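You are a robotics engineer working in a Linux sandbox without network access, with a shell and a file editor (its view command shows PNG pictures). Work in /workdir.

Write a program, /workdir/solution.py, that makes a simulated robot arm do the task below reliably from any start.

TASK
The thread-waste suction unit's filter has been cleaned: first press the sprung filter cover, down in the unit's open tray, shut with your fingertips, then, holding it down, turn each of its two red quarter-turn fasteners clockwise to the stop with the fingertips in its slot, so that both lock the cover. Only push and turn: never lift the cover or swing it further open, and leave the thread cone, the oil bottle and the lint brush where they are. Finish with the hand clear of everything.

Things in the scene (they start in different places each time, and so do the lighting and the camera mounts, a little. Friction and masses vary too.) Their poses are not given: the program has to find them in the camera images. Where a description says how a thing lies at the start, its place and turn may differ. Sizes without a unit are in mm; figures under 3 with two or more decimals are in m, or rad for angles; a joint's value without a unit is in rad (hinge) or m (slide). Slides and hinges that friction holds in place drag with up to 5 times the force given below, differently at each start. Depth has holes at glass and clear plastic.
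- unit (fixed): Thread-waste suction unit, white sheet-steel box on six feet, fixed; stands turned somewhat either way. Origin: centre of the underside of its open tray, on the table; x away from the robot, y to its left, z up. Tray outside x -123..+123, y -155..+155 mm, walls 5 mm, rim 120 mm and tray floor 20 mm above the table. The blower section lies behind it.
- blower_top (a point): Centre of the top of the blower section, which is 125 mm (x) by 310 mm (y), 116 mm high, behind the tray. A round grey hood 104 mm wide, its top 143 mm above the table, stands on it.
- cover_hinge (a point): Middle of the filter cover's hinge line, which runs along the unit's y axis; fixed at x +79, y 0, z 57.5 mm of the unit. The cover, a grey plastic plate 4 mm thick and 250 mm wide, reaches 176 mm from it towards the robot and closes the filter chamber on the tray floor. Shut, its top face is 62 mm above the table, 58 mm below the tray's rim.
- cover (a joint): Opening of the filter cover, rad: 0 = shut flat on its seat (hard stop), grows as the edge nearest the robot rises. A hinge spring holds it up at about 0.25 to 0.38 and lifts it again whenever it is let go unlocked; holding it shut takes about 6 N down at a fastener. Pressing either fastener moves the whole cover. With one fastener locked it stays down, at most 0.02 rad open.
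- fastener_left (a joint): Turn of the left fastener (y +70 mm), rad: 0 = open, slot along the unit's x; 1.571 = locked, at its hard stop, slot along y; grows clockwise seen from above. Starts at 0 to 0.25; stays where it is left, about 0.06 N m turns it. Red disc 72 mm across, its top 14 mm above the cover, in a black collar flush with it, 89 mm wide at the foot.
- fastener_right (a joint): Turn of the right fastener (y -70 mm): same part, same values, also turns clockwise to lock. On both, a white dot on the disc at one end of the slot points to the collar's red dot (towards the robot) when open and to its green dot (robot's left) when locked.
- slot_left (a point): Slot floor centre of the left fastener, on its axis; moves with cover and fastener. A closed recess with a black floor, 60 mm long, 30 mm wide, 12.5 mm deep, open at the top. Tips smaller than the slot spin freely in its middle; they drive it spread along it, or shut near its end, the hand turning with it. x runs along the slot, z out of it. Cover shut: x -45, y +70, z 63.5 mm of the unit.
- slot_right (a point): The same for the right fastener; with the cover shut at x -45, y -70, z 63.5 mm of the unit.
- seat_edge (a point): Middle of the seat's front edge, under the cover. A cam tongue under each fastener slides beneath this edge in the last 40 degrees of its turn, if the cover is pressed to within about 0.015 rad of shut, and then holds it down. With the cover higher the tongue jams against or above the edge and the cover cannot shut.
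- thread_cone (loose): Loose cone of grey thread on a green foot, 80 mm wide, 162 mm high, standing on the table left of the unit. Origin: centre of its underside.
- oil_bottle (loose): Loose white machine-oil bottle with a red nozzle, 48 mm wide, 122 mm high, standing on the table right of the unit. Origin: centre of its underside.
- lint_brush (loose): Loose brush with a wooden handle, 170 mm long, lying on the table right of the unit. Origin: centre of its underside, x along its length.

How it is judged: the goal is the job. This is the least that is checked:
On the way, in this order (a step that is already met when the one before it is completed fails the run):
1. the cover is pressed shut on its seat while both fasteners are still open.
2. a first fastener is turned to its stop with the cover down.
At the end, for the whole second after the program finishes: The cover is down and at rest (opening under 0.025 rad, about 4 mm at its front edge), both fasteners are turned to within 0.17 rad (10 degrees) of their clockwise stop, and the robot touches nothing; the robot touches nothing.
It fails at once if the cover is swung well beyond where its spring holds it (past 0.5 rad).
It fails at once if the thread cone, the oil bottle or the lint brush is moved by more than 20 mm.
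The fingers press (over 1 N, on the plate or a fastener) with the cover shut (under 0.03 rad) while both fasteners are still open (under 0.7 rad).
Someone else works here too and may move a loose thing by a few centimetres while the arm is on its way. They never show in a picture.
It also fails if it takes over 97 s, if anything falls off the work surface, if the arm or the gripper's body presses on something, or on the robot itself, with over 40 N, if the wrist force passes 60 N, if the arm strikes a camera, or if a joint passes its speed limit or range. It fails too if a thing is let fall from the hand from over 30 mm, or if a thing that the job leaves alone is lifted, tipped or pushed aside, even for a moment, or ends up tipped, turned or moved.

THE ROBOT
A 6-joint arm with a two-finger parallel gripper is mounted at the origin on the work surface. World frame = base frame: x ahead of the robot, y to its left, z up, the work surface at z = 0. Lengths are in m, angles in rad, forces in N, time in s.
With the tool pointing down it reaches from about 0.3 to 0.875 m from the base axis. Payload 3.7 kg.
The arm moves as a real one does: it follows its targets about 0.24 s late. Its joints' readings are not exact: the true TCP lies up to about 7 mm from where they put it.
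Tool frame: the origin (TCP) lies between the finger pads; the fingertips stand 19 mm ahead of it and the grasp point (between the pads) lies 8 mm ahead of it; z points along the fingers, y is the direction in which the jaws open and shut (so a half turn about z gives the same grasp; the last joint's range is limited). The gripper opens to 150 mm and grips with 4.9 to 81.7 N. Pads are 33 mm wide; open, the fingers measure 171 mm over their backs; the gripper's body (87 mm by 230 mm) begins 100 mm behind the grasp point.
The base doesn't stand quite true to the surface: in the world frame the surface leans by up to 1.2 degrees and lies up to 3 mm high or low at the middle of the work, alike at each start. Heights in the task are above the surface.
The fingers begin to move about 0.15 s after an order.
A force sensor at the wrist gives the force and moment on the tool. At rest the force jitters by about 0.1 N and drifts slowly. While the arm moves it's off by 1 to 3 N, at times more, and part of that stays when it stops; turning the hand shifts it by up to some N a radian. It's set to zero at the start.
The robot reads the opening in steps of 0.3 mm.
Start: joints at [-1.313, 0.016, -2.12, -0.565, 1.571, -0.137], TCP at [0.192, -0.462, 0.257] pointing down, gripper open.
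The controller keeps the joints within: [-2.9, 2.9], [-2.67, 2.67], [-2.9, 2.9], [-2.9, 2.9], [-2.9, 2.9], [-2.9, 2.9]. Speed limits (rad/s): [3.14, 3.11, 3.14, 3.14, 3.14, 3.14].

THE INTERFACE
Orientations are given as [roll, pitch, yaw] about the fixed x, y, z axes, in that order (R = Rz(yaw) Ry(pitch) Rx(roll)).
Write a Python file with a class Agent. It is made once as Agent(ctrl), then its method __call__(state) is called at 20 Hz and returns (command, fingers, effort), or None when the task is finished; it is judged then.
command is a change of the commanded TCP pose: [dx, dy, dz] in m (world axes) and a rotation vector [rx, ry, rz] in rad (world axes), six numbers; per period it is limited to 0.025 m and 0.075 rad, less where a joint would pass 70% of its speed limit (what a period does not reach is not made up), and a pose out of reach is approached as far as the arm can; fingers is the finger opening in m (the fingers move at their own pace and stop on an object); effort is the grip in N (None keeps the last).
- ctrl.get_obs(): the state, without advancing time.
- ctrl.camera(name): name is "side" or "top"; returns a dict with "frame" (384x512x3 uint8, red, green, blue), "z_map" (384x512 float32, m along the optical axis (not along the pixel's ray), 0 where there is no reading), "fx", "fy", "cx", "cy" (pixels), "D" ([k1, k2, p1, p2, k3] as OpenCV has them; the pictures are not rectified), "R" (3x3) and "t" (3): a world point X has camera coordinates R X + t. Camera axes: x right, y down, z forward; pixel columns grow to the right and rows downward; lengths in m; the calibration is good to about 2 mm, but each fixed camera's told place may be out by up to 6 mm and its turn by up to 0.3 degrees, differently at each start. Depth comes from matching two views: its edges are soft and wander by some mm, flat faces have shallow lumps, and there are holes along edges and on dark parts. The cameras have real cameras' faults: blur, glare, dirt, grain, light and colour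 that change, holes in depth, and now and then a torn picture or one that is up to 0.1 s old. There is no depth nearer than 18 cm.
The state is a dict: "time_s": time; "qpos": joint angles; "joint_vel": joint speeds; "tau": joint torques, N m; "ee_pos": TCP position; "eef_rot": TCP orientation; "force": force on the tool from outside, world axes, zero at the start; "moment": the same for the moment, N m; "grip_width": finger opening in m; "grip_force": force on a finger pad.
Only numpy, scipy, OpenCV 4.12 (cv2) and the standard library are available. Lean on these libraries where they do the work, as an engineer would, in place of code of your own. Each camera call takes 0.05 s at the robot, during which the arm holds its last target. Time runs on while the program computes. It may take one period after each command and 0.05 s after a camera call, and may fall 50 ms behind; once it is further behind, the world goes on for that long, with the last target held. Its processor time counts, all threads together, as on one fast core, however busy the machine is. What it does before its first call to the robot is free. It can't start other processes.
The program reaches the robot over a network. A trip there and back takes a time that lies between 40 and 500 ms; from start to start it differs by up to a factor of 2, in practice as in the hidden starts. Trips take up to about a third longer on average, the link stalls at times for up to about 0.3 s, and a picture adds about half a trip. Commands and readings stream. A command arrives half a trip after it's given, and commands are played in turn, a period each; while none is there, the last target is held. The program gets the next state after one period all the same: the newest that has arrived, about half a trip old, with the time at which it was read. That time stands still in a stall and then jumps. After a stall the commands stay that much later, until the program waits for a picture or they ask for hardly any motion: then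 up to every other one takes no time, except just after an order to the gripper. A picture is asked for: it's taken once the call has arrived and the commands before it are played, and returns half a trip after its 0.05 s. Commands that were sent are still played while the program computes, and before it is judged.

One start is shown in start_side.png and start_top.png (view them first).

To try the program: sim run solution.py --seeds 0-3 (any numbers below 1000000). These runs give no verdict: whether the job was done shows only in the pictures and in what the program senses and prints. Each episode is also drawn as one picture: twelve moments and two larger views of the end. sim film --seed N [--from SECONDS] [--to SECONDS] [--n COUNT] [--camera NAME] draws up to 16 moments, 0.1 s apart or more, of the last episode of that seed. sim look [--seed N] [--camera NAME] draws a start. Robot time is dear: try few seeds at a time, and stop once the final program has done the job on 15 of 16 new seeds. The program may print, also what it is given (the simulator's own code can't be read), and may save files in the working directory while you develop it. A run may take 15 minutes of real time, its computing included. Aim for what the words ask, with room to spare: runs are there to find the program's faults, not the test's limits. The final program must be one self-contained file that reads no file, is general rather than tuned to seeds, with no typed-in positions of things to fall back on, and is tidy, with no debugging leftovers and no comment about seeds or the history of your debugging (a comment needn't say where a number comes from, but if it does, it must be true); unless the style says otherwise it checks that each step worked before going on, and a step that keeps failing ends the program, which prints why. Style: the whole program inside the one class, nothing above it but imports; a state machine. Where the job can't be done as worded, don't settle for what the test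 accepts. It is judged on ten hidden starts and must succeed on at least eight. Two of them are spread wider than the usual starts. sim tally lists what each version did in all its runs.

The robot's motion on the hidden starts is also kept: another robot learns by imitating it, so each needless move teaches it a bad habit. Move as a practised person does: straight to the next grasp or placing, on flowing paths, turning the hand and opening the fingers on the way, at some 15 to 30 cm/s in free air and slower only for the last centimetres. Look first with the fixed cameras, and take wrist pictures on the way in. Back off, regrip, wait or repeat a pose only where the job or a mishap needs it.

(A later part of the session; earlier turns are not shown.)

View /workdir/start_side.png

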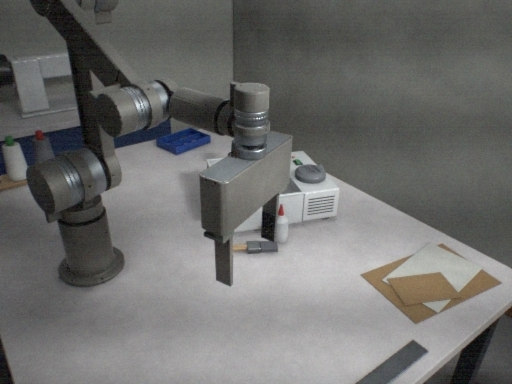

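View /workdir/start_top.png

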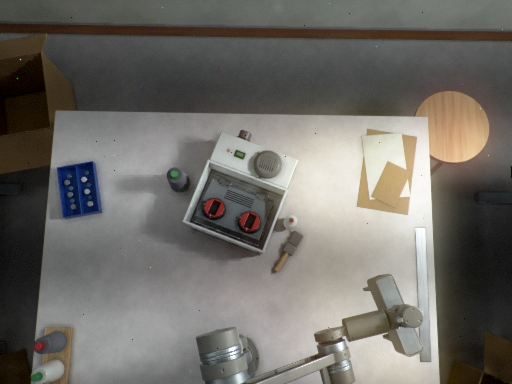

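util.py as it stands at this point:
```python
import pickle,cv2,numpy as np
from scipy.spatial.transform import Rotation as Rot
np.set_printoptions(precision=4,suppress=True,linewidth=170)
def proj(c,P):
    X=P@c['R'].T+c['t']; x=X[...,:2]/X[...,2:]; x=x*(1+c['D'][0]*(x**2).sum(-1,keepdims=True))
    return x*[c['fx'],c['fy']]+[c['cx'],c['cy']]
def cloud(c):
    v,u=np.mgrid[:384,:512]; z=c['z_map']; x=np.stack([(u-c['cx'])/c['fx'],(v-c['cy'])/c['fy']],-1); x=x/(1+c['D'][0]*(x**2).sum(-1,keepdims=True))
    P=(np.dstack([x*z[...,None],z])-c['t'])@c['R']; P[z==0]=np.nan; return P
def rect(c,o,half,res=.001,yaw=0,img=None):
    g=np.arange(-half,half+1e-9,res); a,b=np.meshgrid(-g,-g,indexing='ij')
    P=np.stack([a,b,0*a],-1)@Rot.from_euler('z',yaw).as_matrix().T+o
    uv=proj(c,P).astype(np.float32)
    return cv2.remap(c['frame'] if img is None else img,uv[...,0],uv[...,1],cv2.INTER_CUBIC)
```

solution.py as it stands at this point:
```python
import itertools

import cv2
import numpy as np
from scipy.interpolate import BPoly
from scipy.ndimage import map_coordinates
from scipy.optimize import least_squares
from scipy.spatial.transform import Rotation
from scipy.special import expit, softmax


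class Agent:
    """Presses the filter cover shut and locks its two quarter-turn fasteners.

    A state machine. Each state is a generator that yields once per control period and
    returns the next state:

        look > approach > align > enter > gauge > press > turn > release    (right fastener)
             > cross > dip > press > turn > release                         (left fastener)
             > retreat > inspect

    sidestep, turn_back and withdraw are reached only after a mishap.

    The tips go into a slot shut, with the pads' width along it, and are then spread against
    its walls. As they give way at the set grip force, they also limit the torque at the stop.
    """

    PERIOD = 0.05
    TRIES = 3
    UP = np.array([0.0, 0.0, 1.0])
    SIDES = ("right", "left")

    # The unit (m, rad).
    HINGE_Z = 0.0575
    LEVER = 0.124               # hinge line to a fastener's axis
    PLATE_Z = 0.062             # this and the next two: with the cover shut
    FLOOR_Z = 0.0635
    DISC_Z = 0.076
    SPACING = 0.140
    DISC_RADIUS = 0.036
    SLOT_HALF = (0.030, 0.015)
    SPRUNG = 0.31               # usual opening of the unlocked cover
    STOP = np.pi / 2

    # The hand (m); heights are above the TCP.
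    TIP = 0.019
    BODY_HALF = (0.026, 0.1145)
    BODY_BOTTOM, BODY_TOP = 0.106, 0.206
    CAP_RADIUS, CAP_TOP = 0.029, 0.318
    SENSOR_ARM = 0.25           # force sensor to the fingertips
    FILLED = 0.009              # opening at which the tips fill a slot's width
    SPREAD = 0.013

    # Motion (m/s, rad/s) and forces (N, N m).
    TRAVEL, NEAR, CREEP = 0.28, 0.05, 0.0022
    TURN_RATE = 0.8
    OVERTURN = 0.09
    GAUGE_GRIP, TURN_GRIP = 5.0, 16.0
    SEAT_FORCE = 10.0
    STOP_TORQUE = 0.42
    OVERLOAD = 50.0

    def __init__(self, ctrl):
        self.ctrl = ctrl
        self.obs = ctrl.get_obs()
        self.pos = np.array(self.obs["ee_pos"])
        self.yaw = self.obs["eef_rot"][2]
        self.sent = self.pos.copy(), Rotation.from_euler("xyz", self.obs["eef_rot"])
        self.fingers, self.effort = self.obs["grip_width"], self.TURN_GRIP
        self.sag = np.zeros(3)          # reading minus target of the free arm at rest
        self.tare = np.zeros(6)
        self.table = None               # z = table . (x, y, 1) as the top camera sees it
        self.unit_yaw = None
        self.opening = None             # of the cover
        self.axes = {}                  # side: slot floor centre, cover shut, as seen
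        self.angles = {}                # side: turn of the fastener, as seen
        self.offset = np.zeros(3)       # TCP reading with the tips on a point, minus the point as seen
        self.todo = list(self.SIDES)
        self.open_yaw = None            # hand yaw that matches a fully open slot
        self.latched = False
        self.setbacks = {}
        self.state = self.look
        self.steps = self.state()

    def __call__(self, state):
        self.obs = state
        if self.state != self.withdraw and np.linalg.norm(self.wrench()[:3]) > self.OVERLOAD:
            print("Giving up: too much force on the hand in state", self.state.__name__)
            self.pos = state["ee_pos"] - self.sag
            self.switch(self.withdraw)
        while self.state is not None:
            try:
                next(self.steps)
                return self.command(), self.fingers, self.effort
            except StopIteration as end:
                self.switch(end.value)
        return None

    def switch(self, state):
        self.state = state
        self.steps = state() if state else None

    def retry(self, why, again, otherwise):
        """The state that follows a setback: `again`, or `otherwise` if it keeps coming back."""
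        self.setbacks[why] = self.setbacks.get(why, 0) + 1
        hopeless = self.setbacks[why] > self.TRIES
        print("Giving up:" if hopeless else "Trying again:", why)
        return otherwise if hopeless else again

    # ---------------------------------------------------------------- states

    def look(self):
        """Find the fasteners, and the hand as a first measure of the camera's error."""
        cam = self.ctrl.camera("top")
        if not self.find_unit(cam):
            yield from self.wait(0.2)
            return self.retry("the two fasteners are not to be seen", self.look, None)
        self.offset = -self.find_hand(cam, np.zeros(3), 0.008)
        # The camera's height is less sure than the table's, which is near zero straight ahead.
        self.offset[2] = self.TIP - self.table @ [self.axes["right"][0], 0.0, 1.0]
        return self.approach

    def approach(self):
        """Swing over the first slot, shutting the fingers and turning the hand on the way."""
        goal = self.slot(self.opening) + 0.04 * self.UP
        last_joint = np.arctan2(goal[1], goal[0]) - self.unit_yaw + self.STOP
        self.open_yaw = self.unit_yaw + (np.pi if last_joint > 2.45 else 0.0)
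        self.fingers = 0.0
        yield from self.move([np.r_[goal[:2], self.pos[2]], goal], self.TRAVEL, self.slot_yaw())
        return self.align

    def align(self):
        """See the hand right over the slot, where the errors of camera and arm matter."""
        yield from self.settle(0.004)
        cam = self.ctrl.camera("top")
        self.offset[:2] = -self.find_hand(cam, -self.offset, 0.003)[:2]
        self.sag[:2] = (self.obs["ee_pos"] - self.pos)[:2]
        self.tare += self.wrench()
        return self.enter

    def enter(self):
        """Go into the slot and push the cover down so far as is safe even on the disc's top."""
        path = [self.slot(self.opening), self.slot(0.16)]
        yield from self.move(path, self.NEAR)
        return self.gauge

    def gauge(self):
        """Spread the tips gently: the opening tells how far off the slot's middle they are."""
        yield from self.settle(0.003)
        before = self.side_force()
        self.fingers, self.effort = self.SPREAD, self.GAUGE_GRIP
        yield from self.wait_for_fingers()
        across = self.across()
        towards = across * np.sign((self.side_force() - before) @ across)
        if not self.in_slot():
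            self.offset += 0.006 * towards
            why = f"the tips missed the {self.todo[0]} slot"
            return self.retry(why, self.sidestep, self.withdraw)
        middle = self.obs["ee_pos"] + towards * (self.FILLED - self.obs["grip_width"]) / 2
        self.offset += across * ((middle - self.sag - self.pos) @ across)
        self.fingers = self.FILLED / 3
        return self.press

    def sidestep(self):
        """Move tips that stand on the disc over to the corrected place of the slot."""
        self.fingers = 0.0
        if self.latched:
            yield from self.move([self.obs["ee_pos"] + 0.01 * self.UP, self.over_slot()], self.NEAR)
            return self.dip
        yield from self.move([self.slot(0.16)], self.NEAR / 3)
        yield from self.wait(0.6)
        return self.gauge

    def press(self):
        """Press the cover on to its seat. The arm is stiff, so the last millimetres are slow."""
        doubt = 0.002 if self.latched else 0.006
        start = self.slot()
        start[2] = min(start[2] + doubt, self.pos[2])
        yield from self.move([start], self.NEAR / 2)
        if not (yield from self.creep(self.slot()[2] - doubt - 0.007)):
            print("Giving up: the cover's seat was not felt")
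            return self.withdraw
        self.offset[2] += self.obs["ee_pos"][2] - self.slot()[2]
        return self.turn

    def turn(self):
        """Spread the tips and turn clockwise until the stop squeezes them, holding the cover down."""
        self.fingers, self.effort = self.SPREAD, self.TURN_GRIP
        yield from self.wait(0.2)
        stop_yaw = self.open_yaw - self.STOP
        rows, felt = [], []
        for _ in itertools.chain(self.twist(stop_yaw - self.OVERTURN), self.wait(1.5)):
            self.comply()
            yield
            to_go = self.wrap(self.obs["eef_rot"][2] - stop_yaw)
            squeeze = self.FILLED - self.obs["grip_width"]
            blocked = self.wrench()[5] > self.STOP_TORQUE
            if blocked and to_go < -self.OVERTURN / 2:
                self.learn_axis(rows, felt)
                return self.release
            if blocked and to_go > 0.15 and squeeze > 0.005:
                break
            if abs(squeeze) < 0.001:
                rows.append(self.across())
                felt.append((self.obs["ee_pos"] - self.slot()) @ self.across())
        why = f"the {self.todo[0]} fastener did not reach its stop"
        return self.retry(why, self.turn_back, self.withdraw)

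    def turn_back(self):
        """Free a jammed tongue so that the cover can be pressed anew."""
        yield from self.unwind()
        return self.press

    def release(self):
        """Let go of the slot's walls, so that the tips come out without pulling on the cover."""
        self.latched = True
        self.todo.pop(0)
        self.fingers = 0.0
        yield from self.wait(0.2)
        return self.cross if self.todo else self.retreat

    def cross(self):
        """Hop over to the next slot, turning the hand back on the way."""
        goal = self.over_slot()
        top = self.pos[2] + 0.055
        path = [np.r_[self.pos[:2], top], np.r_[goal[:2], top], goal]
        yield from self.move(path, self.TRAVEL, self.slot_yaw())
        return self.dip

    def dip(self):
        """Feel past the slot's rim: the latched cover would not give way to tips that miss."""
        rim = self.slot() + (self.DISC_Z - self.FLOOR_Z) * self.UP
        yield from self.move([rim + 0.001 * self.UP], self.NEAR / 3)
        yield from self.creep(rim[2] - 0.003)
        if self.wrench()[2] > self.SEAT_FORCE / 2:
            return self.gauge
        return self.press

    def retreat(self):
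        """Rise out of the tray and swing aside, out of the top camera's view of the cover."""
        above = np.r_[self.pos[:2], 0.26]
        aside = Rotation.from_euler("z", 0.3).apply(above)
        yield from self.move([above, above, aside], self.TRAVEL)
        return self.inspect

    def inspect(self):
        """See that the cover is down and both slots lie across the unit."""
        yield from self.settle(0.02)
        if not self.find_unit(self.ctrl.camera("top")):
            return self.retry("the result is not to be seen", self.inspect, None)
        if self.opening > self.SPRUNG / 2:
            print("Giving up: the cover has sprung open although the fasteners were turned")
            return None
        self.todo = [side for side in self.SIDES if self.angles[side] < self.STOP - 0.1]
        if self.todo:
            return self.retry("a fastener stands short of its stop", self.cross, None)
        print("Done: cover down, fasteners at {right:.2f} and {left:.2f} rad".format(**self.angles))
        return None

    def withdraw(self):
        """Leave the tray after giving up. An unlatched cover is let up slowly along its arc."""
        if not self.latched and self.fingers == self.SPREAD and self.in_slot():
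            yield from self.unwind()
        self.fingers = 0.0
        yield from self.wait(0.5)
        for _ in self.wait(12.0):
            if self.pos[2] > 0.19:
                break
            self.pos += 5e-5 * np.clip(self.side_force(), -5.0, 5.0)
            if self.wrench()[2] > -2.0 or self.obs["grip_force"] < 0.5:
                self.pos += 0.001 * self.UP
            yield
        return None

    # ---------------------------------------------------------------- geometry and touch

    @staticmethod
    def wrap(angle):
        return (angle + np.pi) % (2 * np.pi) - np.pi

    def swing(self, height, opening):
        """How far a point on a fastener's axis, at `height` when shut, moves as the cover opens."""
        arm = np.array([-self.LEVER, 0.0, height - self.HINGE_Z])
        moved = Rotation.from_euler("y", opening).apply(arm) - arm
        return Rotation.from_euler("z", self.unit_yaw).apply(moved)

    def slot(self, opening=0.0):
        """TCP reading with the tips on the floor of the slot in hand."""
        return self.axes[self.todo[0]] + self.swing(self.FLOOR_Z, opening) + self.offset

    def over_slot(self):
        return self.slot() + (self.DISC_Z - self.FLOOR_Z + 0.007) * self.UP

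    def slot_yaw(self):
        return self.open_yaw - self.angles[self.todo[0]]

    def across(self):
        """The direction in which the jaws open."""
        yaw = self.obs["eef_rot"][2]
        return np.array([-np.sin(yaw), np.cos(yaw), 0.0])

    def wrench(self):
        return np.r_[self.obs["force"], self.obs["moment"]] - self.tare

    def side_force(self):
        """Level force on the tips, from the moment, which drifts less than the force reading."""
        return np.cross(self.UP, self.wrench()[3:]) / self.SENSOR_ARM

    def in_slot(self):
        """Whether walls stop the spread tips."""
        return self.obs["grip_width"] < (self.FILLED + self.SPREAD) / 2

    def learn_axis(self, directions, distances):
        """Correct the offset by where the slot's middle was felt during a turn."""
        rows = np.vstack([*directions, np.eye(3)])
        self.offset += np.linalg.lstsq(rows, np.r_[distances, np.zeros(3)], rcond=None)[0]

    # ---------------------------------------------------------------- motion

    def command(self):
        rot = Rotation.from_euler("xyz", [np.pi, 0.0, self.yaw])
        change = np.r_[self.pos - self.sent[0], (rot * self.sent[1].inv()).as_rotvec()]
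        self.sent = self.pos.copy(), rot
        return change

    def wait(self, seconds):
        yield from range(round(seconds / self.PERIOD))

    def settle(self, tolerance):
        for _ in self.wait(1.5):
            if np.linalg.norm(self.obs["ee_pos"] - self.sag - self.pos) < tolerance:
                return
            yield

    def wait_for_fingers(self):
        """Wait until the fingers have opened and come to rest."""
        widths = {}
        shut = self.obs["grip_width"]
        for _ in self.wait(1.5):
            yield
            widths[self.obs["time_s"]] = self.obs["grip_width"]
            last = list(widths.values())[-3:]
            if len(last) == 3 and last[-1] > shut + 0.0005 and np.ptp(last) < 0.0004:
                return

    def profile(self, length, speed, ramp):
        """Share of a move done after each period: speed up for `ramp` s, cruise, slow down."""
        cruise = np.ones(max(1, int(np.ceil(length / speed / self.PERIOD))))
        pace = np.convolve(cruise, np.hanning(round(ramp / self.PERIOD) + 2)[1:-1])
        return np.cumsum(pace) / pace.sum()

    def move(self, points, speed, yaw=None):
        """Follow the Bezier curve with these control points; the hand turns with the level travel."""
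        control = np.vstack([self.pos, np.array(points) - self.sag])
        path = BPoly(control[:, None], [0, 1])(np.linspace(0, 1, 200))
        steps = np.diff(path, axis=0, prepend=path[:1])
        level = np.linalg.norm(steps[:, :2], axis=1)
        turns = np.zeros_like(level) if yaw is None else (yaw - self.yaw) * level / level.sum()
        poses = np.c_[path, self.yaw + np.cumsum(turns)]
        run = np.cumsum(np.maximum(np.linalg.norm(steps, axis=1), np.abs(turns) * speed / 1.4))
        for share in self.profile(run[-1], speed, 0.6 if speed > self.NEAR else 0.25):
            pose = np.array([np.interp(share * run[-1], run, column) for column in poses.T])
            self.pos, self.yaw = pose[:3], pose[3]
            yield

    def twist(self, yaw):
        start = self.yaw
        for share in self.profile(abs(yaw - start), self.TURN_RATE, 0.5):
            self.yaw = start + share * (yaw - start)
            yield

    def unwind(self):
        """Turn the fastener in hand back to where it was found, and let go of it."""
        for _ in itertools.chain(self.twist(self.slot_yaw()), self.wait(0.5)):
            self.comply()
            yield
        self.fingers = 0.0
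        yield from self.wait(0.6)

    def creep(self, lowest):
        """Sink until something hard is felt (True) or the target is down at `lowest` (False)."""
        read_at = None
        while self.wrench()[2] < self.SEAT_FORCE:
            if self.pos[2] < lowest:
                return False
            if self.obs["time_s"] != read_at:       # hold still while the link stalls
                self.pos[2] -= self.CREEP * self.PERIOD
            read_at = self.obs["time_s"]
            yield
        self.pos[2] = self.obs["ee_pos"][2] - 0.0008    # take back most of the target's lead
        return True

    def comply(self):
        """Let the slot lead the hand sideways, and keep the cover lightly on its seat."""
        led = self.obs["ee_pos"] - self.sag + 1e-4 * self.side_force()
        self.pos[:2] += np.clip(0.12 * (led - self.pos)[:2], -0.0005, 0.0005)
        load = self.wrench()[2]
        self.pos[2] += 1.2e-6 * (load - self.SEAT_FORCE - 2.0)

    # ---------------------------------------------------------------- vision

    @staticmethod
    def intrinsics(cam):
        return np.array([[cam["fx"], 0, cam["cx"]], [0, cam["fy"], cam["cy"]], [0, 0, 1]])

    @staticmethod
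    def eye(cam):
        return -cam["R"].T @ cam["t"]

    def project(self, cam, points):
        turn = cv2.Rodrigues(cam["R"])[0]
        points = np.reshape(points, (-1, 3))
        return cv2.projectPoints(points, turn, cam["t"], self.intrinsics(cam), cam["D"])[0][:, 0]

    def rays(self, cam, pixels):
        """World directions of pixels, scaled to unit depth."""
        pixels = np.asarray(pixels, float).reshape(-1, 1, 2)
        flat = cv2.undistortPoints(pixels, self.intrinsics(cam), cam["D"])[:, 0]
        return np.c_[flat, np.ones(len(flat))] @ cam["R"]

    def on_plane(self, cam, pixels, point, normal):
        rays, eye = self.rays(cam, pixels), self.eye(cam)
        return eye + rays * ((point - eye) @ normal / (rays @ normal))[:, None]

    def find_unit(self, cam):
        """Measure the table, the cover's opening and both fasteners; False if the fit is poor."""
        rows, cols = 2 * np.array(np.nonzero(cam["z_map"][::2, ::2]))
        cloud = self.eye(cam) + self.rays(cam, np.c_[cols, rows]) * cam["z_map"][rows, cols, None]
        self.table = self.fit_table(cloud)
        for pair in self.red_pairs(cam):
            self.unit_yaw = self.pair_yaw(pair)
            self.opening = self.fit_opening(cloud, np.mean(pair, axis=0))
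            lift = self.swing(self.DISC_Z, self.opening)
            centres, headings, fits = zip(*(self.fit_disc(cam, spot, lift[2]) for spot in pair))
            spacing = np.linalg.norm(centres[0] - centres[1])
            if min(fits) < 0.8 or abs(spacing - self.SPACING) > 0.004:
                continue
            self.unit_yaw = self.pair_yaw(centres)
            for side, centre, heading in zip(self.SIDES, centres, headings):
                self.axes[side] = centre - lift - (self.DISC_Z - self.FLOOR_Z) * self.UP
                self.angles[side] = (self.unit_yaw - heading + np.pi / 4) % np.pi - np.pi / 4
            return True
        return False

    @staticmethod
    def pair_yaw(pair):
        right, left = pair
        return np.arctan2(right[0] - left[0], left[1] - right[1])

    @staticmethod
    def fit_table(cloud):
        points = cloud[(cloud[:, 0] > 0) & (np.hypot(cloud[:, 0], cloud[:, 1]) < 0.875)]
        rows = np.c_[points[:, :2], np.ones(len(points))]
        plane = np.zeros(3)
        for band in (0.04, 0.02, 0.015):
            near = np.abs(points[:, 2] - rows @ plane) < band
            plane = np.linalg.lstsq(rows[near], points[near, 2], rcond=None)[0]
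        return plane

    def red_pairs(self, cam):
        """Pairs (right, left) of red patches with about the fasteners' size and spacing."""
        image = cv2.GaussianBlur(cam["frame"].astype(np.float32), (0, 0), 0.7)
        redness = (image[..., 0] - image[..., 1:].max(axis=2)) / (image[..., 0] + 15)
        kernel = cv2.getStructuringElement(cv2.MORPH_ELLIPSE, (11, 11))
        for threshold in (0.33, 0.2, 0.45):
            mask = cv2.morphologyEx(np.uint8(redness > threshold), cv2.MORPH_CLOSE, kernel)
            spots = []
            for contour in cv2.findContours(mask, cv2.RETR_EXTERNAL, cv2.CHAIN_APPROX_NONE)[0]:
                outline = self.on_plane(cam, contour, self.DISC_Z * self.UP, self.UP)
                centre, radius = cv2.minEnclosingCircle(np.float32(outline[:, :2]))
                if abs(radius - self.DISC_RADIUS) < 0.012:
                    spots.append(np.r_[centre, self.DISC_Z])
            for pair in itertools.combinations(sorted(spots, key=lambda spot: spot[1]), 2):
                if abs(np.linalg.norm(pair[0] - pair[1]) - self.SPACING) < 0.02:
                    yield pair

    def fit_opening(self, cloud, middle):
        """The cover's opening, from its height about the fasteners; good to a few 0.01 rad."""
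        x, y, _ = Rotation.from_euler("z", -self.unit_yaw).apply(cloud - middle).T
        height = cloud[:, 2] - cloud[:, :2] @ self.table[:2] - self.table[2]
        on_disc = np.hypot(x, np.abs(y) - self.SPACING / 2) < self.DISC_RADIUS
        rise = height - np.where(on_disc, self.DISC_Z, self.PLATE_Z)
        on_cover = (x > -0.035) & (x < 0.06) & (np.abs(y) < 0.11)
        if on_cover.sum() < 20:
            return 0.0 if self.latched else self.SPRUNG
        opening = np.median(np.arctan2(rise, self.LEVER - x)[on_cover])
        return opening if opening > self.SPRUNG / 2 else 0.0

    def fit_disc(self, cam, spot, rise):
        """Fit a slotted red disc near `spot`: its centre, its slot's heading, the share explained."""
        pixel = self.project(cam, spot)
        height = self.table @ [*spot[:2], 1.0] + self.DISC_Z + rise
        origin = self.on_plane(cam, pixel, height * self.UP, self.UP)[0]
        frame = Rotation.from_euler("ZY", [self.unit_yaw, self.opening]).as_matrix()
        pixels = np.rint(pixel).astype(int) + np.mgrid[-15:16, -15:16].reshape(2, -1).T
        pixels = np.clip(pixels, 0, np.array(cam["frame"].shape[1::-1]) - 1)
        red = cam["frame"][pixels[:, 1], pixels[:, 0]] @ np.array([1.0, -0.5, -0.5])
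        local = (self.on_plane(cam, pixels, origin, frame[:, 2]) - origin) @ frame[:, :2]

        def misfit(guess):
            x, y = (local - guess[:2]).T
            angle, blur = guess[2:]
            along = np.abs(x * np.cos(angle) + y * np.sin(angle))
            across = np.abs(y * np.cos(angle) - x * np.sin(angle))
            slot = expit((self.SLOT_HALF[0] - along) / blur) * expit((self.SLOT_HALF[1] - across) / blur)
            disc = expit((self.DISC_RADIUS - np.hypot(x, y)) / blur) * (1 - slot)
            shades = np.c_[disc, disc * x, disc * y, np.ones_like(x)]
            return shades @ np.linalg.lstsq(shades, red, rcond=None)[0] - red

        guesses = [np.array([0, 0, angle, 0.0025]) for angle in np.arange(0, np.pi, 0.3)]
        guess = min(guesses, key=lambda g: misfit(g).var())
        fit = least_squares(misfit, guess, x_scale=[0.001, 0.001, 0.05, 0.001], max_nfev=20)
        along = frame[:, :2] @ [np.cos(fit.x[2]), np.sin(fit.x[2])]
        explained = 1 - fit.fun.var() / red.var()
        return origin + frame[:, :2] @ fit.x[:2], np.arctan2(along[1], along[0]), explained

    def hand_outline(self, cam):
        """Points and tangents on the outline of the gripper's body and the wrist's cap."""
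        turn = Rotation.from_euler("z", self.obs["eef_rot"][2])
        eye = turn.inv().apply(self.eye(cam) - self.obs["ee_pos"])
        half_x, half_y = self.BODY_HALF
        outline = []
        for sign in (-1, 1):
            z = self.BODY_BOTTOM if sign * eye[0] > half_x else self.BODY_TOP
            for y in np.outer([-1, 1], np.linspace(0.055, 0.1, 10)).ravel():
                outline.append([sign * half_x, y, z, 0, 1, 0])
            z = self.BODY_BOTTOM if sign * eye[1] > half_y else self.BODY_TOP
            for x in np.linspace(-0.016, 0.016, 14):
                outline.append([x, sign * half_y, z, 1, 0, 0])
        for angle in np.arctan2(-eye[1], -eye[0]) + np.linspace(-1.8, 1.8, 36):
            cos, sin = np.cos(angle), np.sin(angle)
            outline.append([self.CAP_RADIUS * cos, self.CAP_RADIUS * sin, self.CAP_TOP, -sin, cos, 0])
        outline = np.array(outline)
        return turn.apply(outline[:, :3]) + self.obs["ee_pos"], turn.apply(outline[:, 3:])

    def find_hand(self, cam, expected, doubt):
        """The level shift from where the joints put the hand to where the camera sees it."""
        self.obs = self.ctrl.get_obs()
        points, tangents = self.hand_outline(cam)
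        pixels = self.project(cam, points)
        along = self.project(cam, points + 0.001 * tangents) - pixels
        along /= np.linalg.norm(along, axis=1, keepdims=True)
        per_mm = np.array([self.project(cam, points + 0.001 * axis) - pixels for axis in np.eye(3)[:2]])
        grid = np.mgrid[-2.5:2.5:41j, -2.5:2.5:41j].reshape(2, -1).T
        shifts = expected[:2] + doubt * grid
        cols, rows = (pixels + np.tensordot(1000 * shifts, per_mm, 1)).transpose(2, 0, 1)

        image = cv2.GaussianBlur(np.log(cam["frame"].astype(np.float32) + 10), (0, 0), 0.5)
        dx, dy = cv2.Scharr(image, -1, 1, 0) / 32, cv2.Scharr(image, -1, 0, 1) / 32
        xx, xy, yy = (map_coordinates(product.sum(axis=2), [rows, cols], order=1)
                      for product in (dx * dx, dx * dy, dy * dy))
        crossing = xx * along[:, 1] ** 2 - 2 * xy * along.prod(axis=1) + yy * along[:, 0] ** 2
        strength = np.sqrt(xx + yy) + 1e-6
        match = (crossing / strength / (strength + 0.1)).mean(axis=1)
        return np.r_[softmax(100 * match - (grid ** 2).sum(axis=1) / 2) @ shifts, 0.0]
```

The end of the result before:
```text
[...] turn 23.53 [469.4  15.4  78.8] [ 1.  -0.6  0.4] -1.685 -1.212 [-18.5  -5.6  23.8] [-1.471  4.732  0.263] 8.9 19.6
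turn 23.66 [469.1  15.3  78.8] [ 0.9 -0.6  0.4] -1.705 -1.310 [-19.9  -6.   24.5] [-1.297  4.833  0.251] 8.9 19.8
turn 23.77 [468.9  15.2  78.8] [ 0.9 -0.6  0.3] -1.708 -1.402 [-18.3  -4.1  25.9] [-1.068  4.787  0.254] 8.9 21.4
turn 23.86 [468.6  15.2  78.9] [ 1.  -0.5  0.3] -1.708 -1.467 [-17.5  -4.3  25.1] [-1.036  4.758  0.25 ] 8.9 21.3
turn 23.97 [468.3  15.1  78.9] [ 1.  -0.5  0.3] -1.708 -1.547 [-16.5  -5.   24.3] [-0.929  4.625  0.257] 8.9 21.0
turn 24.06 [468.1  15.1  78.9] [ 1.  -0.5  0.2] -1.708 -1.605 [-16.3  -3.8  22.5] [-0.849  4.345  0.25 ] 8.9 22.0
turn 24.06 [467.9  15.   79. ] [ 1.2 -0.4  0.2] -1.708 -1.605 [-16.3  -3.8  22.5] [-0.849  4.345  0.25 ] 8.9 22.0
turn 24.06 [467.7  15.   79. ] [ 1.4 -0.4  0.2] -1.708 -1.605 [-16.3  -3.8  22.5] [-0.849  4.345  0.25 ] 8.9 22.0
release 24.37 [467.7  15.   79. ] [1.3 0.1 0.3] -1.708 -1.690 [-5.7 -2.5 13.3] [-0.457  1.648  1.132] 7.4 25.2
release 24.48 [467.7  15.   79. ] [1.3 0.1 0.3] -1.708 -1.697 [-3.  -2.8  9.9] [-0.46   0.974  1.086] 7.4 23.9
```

```bash
cd /workdir; python3 - <<'E'
s=open('solution.py').read()
a=s.index("    def twist(");b=s.index("    def unwind(")
s=s[:a]+'''    def twist(self, yaw):
        """Turn the hand on the spot, more slowly while the slot pushes it sideways."""
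        rate = 0.0
        while abs(yaw - self.yaw) > 1e-6:
            ease = np.interp(np.linalg.norm(self.side_force()), [10.0, 25.0], [1.0, 0.25])
            rate = min(rate + 0.08, ease * self.TURN_RATE, np.sqrt(3.0 * abs(yaw - self.yaw)))
            self.yaw += np.clip(yaw - self.yaw, -rate * self.PERIOD, rate * self.PERIOD)
            yield

'''+s[b:]
s=s.replace("TURN_RATE = 0.8","TURN_RATE = 0.7").replace('[2] - 0.0008    # take back most of the target\'s lead','[2] - 0.0003    # take back the target\'s lead')
open('solution.py','w').write(s)
E
sed -i "s/^            print(n,'yaw/            if r is None: print(n,'yaw/" wrap.txt
cat > an.py <<'E'
from util import *
import glob,os,sys
def truth(log,ev):
    out=[]
    tare=[e for e in ev if e[0]=='enter'][0][9]
    for i,e in enumerate(ev):
        if e[0]=='turn' and i+1<len(ev):
            S=[st for ph,p,y,st in log if ph=='turn' and e[1]<=st['time_s']<=ev[i+1][1]]
            pk=max(np.linalg.norm(st['force']) for st in S)
            S=[st for st in S if abs(st['grip_width']-.009)<.0005]
            N=np.array([[-np.sin(st['eef_rot'][2]),np.cos(st['eef_rot'][2])] for st in S]); b=(N*np.array([st['ee_pos'][:2] for st in S])).sum(1)
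            c=np.linalg.lstsq(N,b)[0]; out.append((np.r_[c,e[9]['ee_pos'][2]],(N@c-b).std(),pk,np.median([st['moment'][2] for st in S])))
    z0=[st['ee_pos'][2] for ph,p,y,st in log if ph in('enter','gauge') and st['grip_force']>.05][0]
    return out,z0
if __name__=='__main__':
  for f in sorted(glob.glob('data/r_*'),key=os.path.getmtime):
    log,pics,ev=pickle.load(open(f,'rb')); T,z0=truth(log,ev); e0=ev[0]; e=[e for e in ev if e[0]=='enter'][0]
    if not T: continue
    U=Rot.from_euler('z',e[5]).as_matrix()
    print(f[5:],'pos',np.round(T[0][0],4),'yaw %.2f th %.2f touch %.2f'%(e[5],e[6],np.arctan((z0-T[0][0][2])/.132)),'err start/hover',np.round(((T[0][0]-e[3]['right']-e0[2])@U)[:2]*1e3,1),*[np.round((t[0]-e[3][s]-e[2])@U*1e3,1) for t,s in zip(T,('right','left'))],*['pk %.0f Mz %.2f'%t[2:] for t in T])
E
cat solution.py wrap.txt > dev.py; sim run dev.py --seeds 1-6 | grep -v drawn; python3 an.py
```

```text
seed 1: ran (28.88 s, 0.19 s of it while the program computed)
  peaks (forces smoothed over 0.04 s; joint_speed as a share of its limit): {'wrist_N': 24.38, 'joint_speed': 0.37}
  printed:
    Done: cover down, fasteners at 1.55 and 1.57 rad
    data/r_274416.pkl yaw 0.25 open 0.22 approach@0.2 align@2.8 enter@3.6 gauge@4.9 press@5.8 turn@11.6 release@15.0 cross@15.2 dip@16.9 press@19.3 turn@21.9 release@25.1 retreat@25.2 inspect@26.8 end@27.1
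    ('approach', [8.8, -7.0, 24.7]) ('enter', [7.7, -5.5, 24.7]) ('press', [7.4, -4.4, 24.7]) ('release', [5.4, -4.7, 21.5]) ('press', [5.4, -4.7, 21.5]) ('release', [4.4, -5.6, 20.9])
seed 2: ran (28.87 s, 0.13 s of it while the program computed)
  peaks (forces smoothed over 0.04 s; joint_speed as a share of its limit): {'wrist_N': 34.54, 'joint_speed': 0.36}
  printed:
    Done: cover down, fasteners at 1.57 and 1.58 rad
    data/r_620165.pkl yaw -0.52 open 0.31 approach@0.3 align@2.9 enter@3.6 gauge@5.1 press@6.0 turn@11.5 release@14.9 cross@15.1 dip@16.8 press@19.4 turn@21.9 release@25.0 retreat@25.2 inspect@26.9 end@27.2
    ('approach', [-0.7, 2.9, 22.3]) ('enter', [-4.3, 3.9, 22.3]) ('press', [-5.1, 2.9, 22.3]) ('release', [-9.2, 5.4, 19.6]) ('press', [-9.2, 5.4, 19.6]) ('release', [-10.9, 5.5, 19.1])
seed 3: ran (28.3 s, 0.07 s of it while the program computed)
  peaks (forces smoothed over 0.04 s; joint_speed as a share of its limit): {'wrist_N': 28.56, 'joint_speed': 0.34}
  printed:
    Done: cover down, fasteners at 1.56 and 1.57 rad
    data/r_424863.pkl yaw -0.20 open 0.23 approach@0.2 align@2.8 enter@3.7 gauge@4.9 press@5.9 turn@11.5 release@14.8 cross@14.9 dip@16.7 press@19.1 turn@21.4 release@24.5 retreat@24.7 inspect@26.3 end@26.5
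    ('approach', [2.4, 6.5, 11.8]) ('enter', [1.1, 9.9, 11.8]) ('press', [0.8, 9.2, 11.8]) ('release', [-3.3, 10.4, 9.0]) ('press', [-3.3, 10.4, 9.0]) ('release', [-4.5, 10.7, 9.2])
seed 4: ran (28.57 s, 0.12 s of it while the program computed)
  peaks (forces smoothed over 0.04 s; joint_speed as a share of its limit): {'wrist_N': 32.41, 'joint_speed': 0.34}
  printed:
    Done: cover down, fasteners at 1.57 and 1.58 rad
    data/r_376468.pkl yaw -0.30 open 0.31 approach@0.3 align@2.7 enter@3.6 gauge@5.0 press@6.1 turn@11.3 release@14.7 cross@14.9 dip@16.5 press@18.9 turn@21.7 release@24.8 retreat@25.0 inspect@26.6 end@26.8
    ('approach', [5.4, -4.8, 23.7]) ('enter', [4.7, 0.9, 23.7]) ('press', [4.3, -0.2, 23.7]) ('release', [0.1, 1.0, 21.7]) ('press', [0.1, 1.0, 21.7]) ('release', [-1.5, 1.5, 20.7])
seed 5: ran (30.6 s, 0.11 s of it while the program computed)
  peaks (forces smoothed over 0.04 s; joint_speed as a share of its limit): {'wrist_N': 31.29, 'joint_speed': 0.35}
  printed:
    Done: cover down, fasteners at 1.57 and 1.57 rad
    data/r_433139.pkl yaw 0.32 open 0.23 approach@0.5 align@3.4 enter@4.4 gauge@5.6 press@6.7 turn@12.8 release@16.4 cross@16.6 dip@18.3 press@20.7 turn@23.1 release@26.5 retreat@26.6 inspect@28.3 end@28.6
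    ('approach', [3.5, -0.5, 23.4]) ('enter', [2.0, 3.8, 23.4]) ('press', [1.8, 5.4, 23.4]) ('release', [-2.9, 4.4, 19.9]) ('press', [-2.9, 4.4, 19.9]) ('release', [-5.0, 3.3, 20.2])
seed 6: ran (28.99 s, 0.12 s of it while the program computed)
  peaks (forces smoothed over 0.04 s; joint_speed as a share of its limit): {'wrist_N': 36.92, 'joint_speed': 0.36}
  printed:
    Done: cover down, fasteners at 1.58 and 1.58 rad
    data/r_620823.pkl yaw -0.20 open 0.23 approach@0.2 align@2.8 enter@3.8 gauge@4.9 press@6.0 turn@11.5 release@14.8 cross@15.0 dip@16.7 press@19.2 turn@21.7 release@25.1 retreat@25.3 inspect@26.9 end@27.2
    ('approach', [4.3, 2.4, 16.2]) ('enter', [3.1, 6.0, 16.2]) ('press', [2.8, 5.4, 16.2]) ('release', [-1.3, 6.5, 13.4]) ('press', [-1.3, 6.5, 13.4]) ('release', [-2.6, 6.8, 13.5])
6 run
r_499267.pkl pos [ 0.4651 -0.1222  0.0775] yaw -0.05 th 0.25 touch 0.31 err start/hover [-9.6  4.3] [-7.2  0.2 -3.2] [-9.7 -0.7 -3.1] pk 44 Mz 0.23 pk 38 Mz 0.26
r_424863.pkl pos [ 0.4415 -0.0208  0.079 ] yaw -0.20 th 0.23 touch 0.29 err start/hover [-6.7  2.9] [-4.7 -0.1 -2.8] [-5.8 -0.3 -2.6] pk 28 Mz 0.16 pk 26 Mz 0.13
r_274416.pkl pos [ 0.5107 -0.0958  0.0776] yaw 0.25 th 0.22 touch 0.28 err start/hover [-2.8  3.2] [-2.1  1.4 -3.3] [-3.3  0.7 -3.9] pk 24 Mz 0.16 pk 24 Mz 0.26
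r_620165.pkl pos [ 0.4399 -0.0166  0.0791] yaw -0.52 th 0.31 touch 0.32 err start/hover [-9.  -1.7] [-5.3 -0.8 -2.7] [-6.6 -1.8 -3.2] pk 40 Mz 0.28 pk 30 Mz 0.25
r_376468.pkl pos [ 0.4328 -0.0489  0.0787] yaw -0.30 th 0.31 touch 0.31 err start/hover [-7.   4.1] [-4.6 -1.1 -2. ] [-6.2 -1.2 -3. ] pk 31 Mz 0.30 pk 34 Mz 0.19
r_433139.pkl pos [0.499  0.0529 0.0796] yaw 0.32 th 0.23 touch 0.30 err start/hover [-4.9  6.9] [-4.8  2.4 -3.5] [-6.9  1.8 -3.2] pk 30 Mz 0.13 pk 34 Mz 0.24
r_620823.pkl pos [ 0.4753 -0.0589  0.0783] yaw -0.20 th 0.23 touch 0.27 err start/hover [-6.5  3.2] [-4.7 -0.  -2.8] [-5.8 -0.2 -2.7] pk 30 Mz 0.14 pk 36 Mz 0.24
```

```bash
cd /workdir; python3 - <<'E'
s=open('solution.py').read()
s=s.replace("        rise = height - np.where(on_disc, self.DISC_Z, self.PLATE_Z)","        rise = height - np.where(on_disc, (self.DISC_Z + self.FLOOR_Z) / 2, self.PLATE_Z)")
s=s.replace("(x > -0.035) & (x < 0.06) & (np.abs(y) < 0.11)","(x > -0.035) & (x < 0.05) & (np.abs(y) < 0.1)")
open('solution.py','w').write(s)
E
cat > off.py <<'E'
from an import *
from solution import Agent
class C:
    def get_obs(s): return s.o
E=[]
for f in sorted(glob.glob('data/r_*'),key=os.path.getmtime):
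    log,pics,ev=pickle.load(open(f,'rb')); T,z0=truth(log,ev); c=C(); c.o=pics[0][1]; a=Agent(c); a.find_unit(pics[0][2]); s0=a.find_hand(pics[0][2],np.zeros(3),.008)
    c.o=pics[1][1]; s1=a.find_hand(pics[1][2],s0,.004); e=T[0][0]-a.axes['right']+s1; e[2]-=a.TIP-a.table@[a.axes['right'][0],0,1]; E.append(e*1e3)
    print('%.2f %.2f'%(a.opening,np.arctan((z0-T[0][0][2])/.132)),(s1-s0)*1e3,e*1e3,(T[1][0]-T[0][0]-a.axes['left']+a.axes['right'])*1e3)
print(np.mean(E,0),np.std(E,0))
E
python3 off.py
```

```bash
cd /workdir; cp $(ls -t pics/film_*_2.png | head -1) a.png
```

View /workdir/a.png

```text
0.26 0.31 [ 2.2238 -4.3603  0.    ] [-6.0717  0.2517 -3.1463] [-2.4186 -0.5553  0.0954]
0.25 0.29 [ 1.3934 -3.488   0.    ] [-3.7141  0.5726 -2.8103] [-1.027   0.1952  0.2207]
0.24 0.28 [ 1.2189 -1.6491  0.    ] [-1.4718  0.8456 -3.2571] [-0.9611 -0.8025 -0.5815]
0.33 0.32 [ 4.116  -1.1391  0.    ] [-3.453   1.4153 -2.7112] [-1.5363 -0.1754 -0.4668]
0.34 0.31 [ 0.8193 -6.2025  0.    ] [-3.1786 -0.5202 -1.9144] [-1.4627  0.4876 -1.0073]
0.26 0.30 [ 1.6269 -4.8165  0.    ] [-3.5752  0.7957 -3.423 ] [-1.9242 -0.9909  0.3126]
0.26 0.27 [ 1.2527 -3.69    0.    ] [-3.0003  0.5386 -2.6931] [-1.1241  0.2702  0.065 ]
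[-3.495   0.557  -2.8508] [1.2612 0.5518 0.4633]
```

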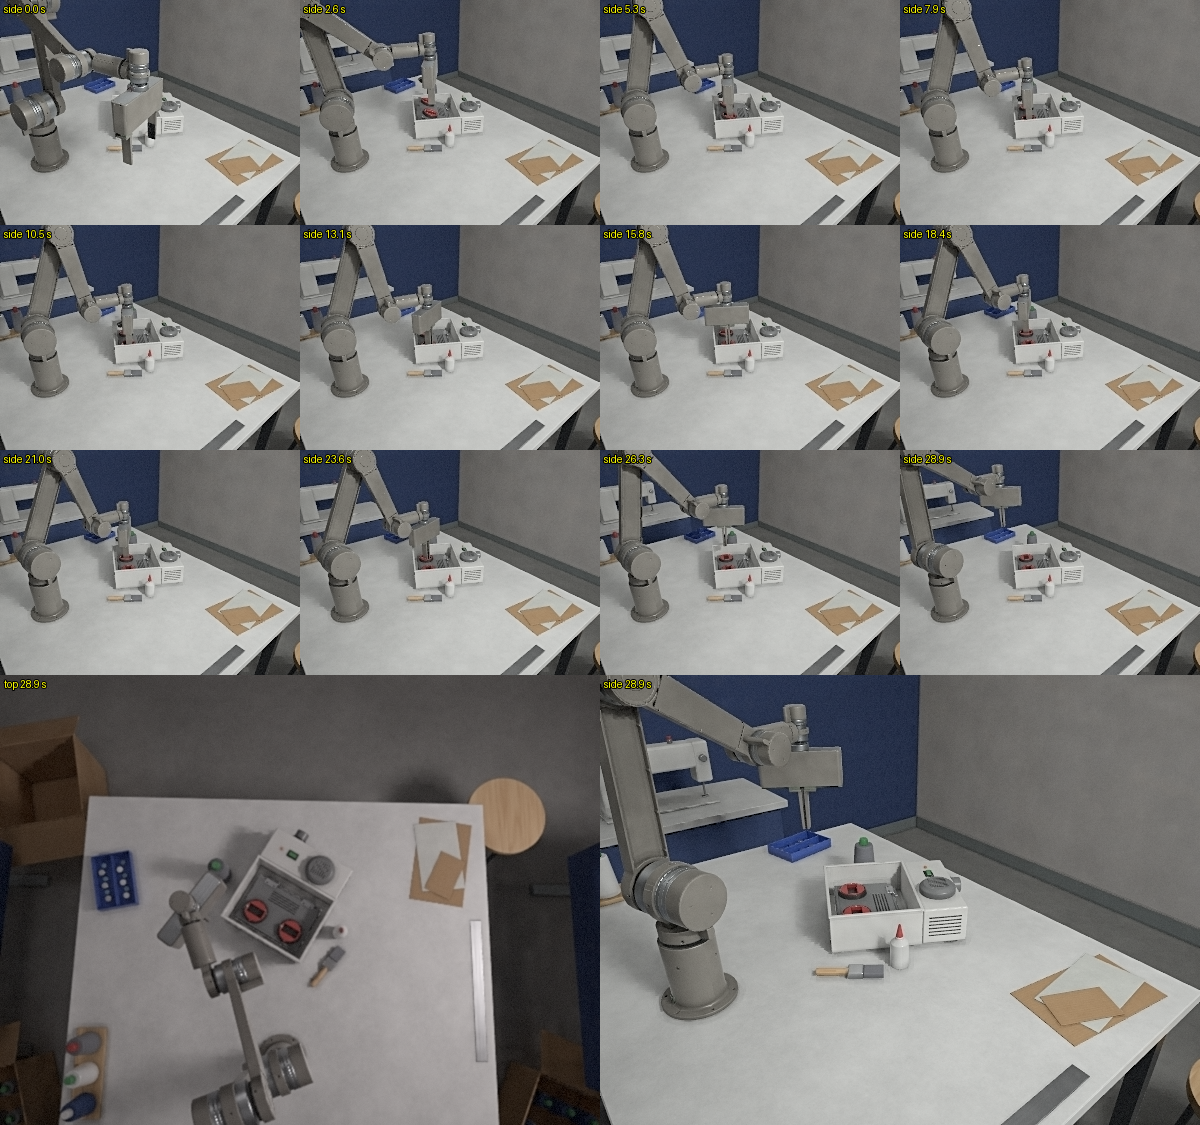

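```bash
cd /workdir; python3 - <<'E'
s=open('solution.py').read()
def rep(a,b):
    global s
    assert s.count(a)==1,a
    s=s.replace(a,b)
rep("    SENSOR_ARM = 0.25 ","    TIP_ERROR = np.array([0.0042, -0.0006, 0.0029])     # of this arm, hand down; measured by touch\n    SENSOR_ARM = 0.25 ")
rep("""0.0, 1.0]
        return self.approach""","""0.0, 1.0]
        return self.approach""")
rep("-self.offset, 0.003)[:2]","-self.offset, 0.0045)[:2]")
rep("        return self.axes[self.todo[0]] + self.swing(self.FLOOR_Z, opening) + self.offset\n","        seen = self.axes[self.todo[0]] + self.swing(self.FLOOR_Z, opening)\n        return seen + self.offset - self.TIP_ERROR\n")
rep("# TCP reading with the tips on a point, minus the point as seen","# from a point as seen to the TCP that puts the tips on it")
rep("GAUGE_GRIP, TURN_GRIP = 5.0, 16.0","GAUGE_GRIP, TURN_GRIP = 5.0, 14.0")
rep("STOP_TORQUE = 0.42","STOP_TORQUE = 0.5")
rep("""        path = [self.slot(self.opening), self.slot(0.16)]
        yield from self.move(path, self.NEAR)""","""        floor = self.slot(self.opening)
        above = np.r_[floor[:2], self.pos[2] - 0.004]
        yield from self.move([above, above, floor, self.slot(self.AJAR)], self.NEAR)""")
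rep("self.slot(0.16)","self.slot(self.AJAR)")
rep("    STOP = np.pi / 2\n","    AJAR = 0.16                 # opening at which the tips' place in the slot is checked\n    STOP = np.pi / 2\n")
rep("0.002 if self.latched else 0.006","0.0015 if self.latched else 0.005")
rep("self.creep(self.slot()[2] - doubt - 0.007)","self.creep(self.slot()[2] - doubt - 0.007, self.seated)")
rep("""        yield from self.creep(rim[2] - 0.003)
        if self.wrench()[2] > self.SEAT_FORCE / 2:
""","""        if (yield from self.creep(rim[2] - 0.002, self.touching)):
""")
rep('''    def creep(self, lowest):
        """Sink until something hard is felt (True) or the target is down at `lowest` (False)."""''','''    def creep(self, lowest, felt):
        """Sink until `felt()` (True) or until the target is down at `lowest` (False)."""''')
rep("while self.wrench()[2] < self.SEAT_FORCE:","while not felt():")
rep("    def in_slot(self):","""    def touching(self):
        return self.obs["grip_force"] > 0.5

    def seated(self):
        \"\"\"Whether the tips bear more than the cover's spring alone would give.\"\"\"
        return self.touching() and self.wrench()[2] > self.SEAT_FORCE

    def in_slot(self):""")
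rep('or self.obs["grip_force"] < 0.5:','or not self.touching():')
rep("top = self.pos[2] + 0.055","top = goal[2] + 0.035")
rep("""        if not self.find_unit(self.ctrl.camera("top")):
            return self.retry("the result is not to be seen", self.inspect, None)
""","""        axes = dict(self.axes)
        if not self.find_unit(self.ctrl.camera("top")):
            return self.retry("the result is not to be seen", self.inspect, None)
        self.axes = axes        # the offset learnt by touch belongs to these
""")
open('solution.py','w').write(s)
E
rm data/r_*
t(){ (cat solution.py wrap.txt; echo "$2") > dev.py; sim run dev.py --seeds $1 | grep -v -e drawn -e ' run$'; }
t 7 "INJECT=lambda s:.008*s.across()
INJECT2=lambda s:np.array([0,.008,0])"
t 8 "INJECT=lambda s:-.007*s.across()
INJECT2=lambda s:np.array([0,-.007,0])"
python3 an.py
```

```text
seed 7: ran (32.39 s, 0.23 s of it while the program computed)
  peaks (forces smoothed over 0.04 s; joint_speed as a share of its limit): {'wrist_N': 35.23, 'joint_speed': 0.36}
  printed:
    Trying again: the tips missed the right slot
    Trying again: the tips missed the left slot
    Done: cover down, fasteners at 1.57 and 1.58 rad
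    data/r_449546.pkl yaw -0.39 open 0.32 approach@0.4 align@3.2 enter@4.3 gauge@5.9 sidestep@7.1 gauge@8.3 press@8.9 turn@13.2 release@16.3 cross@16.5 dip@18.1 gauge@19.4 sidestep@20.2 dip@20.6 press@22.6 turn@25.0 release@28.2 retreat@28.4 inspect@30.1 end@30.4
    ('approach', [0.1, 1.8, 19.3]) ('enter', [-1.8, 5.0, 19.3]) ('press', [-1.3, 5.8, 19.3]) ('release', [-2.0, 6.0, 19.3]) ('press', [-5.3, 9.0, 19.3]) ('release', [-2.7, 6.5, 19.1])
seed 8: ran (31.86 s, 0.06 s of it while the program computed)
  peaks (forces smoothed over 0.04 s; joint_speed as a share of its limit): {'wrist_N': 32.33, 'joint_speed': 0.36}
  printed:
    Trying again: the tips missed the right slot
    Trying again: the tips missed the left slot
    Done: cover down, fasteners at 1.58 and 1.58 rad
    data/r_785460.pkl yaw 0.26 open 0.26 approach@0.4 align@3.0 enter@4.2 gauge@5.5 sidestep@6.7 gauge@7.9 press@8.5 turn@12.9 release@16.1 cross@16.3 dip@18.0 gauge@19.2 sidestep@20.0 dip@20.4 press@22.4 turn@24.6 release@27.9 retreat@28.1 inspect@29.7 end@29.9
    ('approach', [5.6, 7.1, 18.0]) ('enter', [2.5, 10.2, 18.0]) ('press', [2.5, 10.0, 18.0]) ('release', [3.2, 10.1, 17.5]) ('press', [2.5, 9.1, 17.5]) ('release', [2.0, 9.5, 17.9])
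r_449546.pkl pos [0.4869 0.0355 0.0795] yaw -0.39 th 0.32 touch 0.42 err start/hover [-7.7  2.1] [-4.8 -0.1 -2.9] [-5.3 -0.3 -3.1] pk 33 Mz 0.21 pk 32 Mz 0.29
r_785460.pkl pos [ 0.4774 -0.0172  0.0788] yaw 0.26 th 0.26 touch 0.39 err start/hover [-5.5  5.1] [-3.2  1.3 -3.4] [-4.6  1.1 -3. ] pk 26 Mz 0.28 pk 32 Mz 0.07
```

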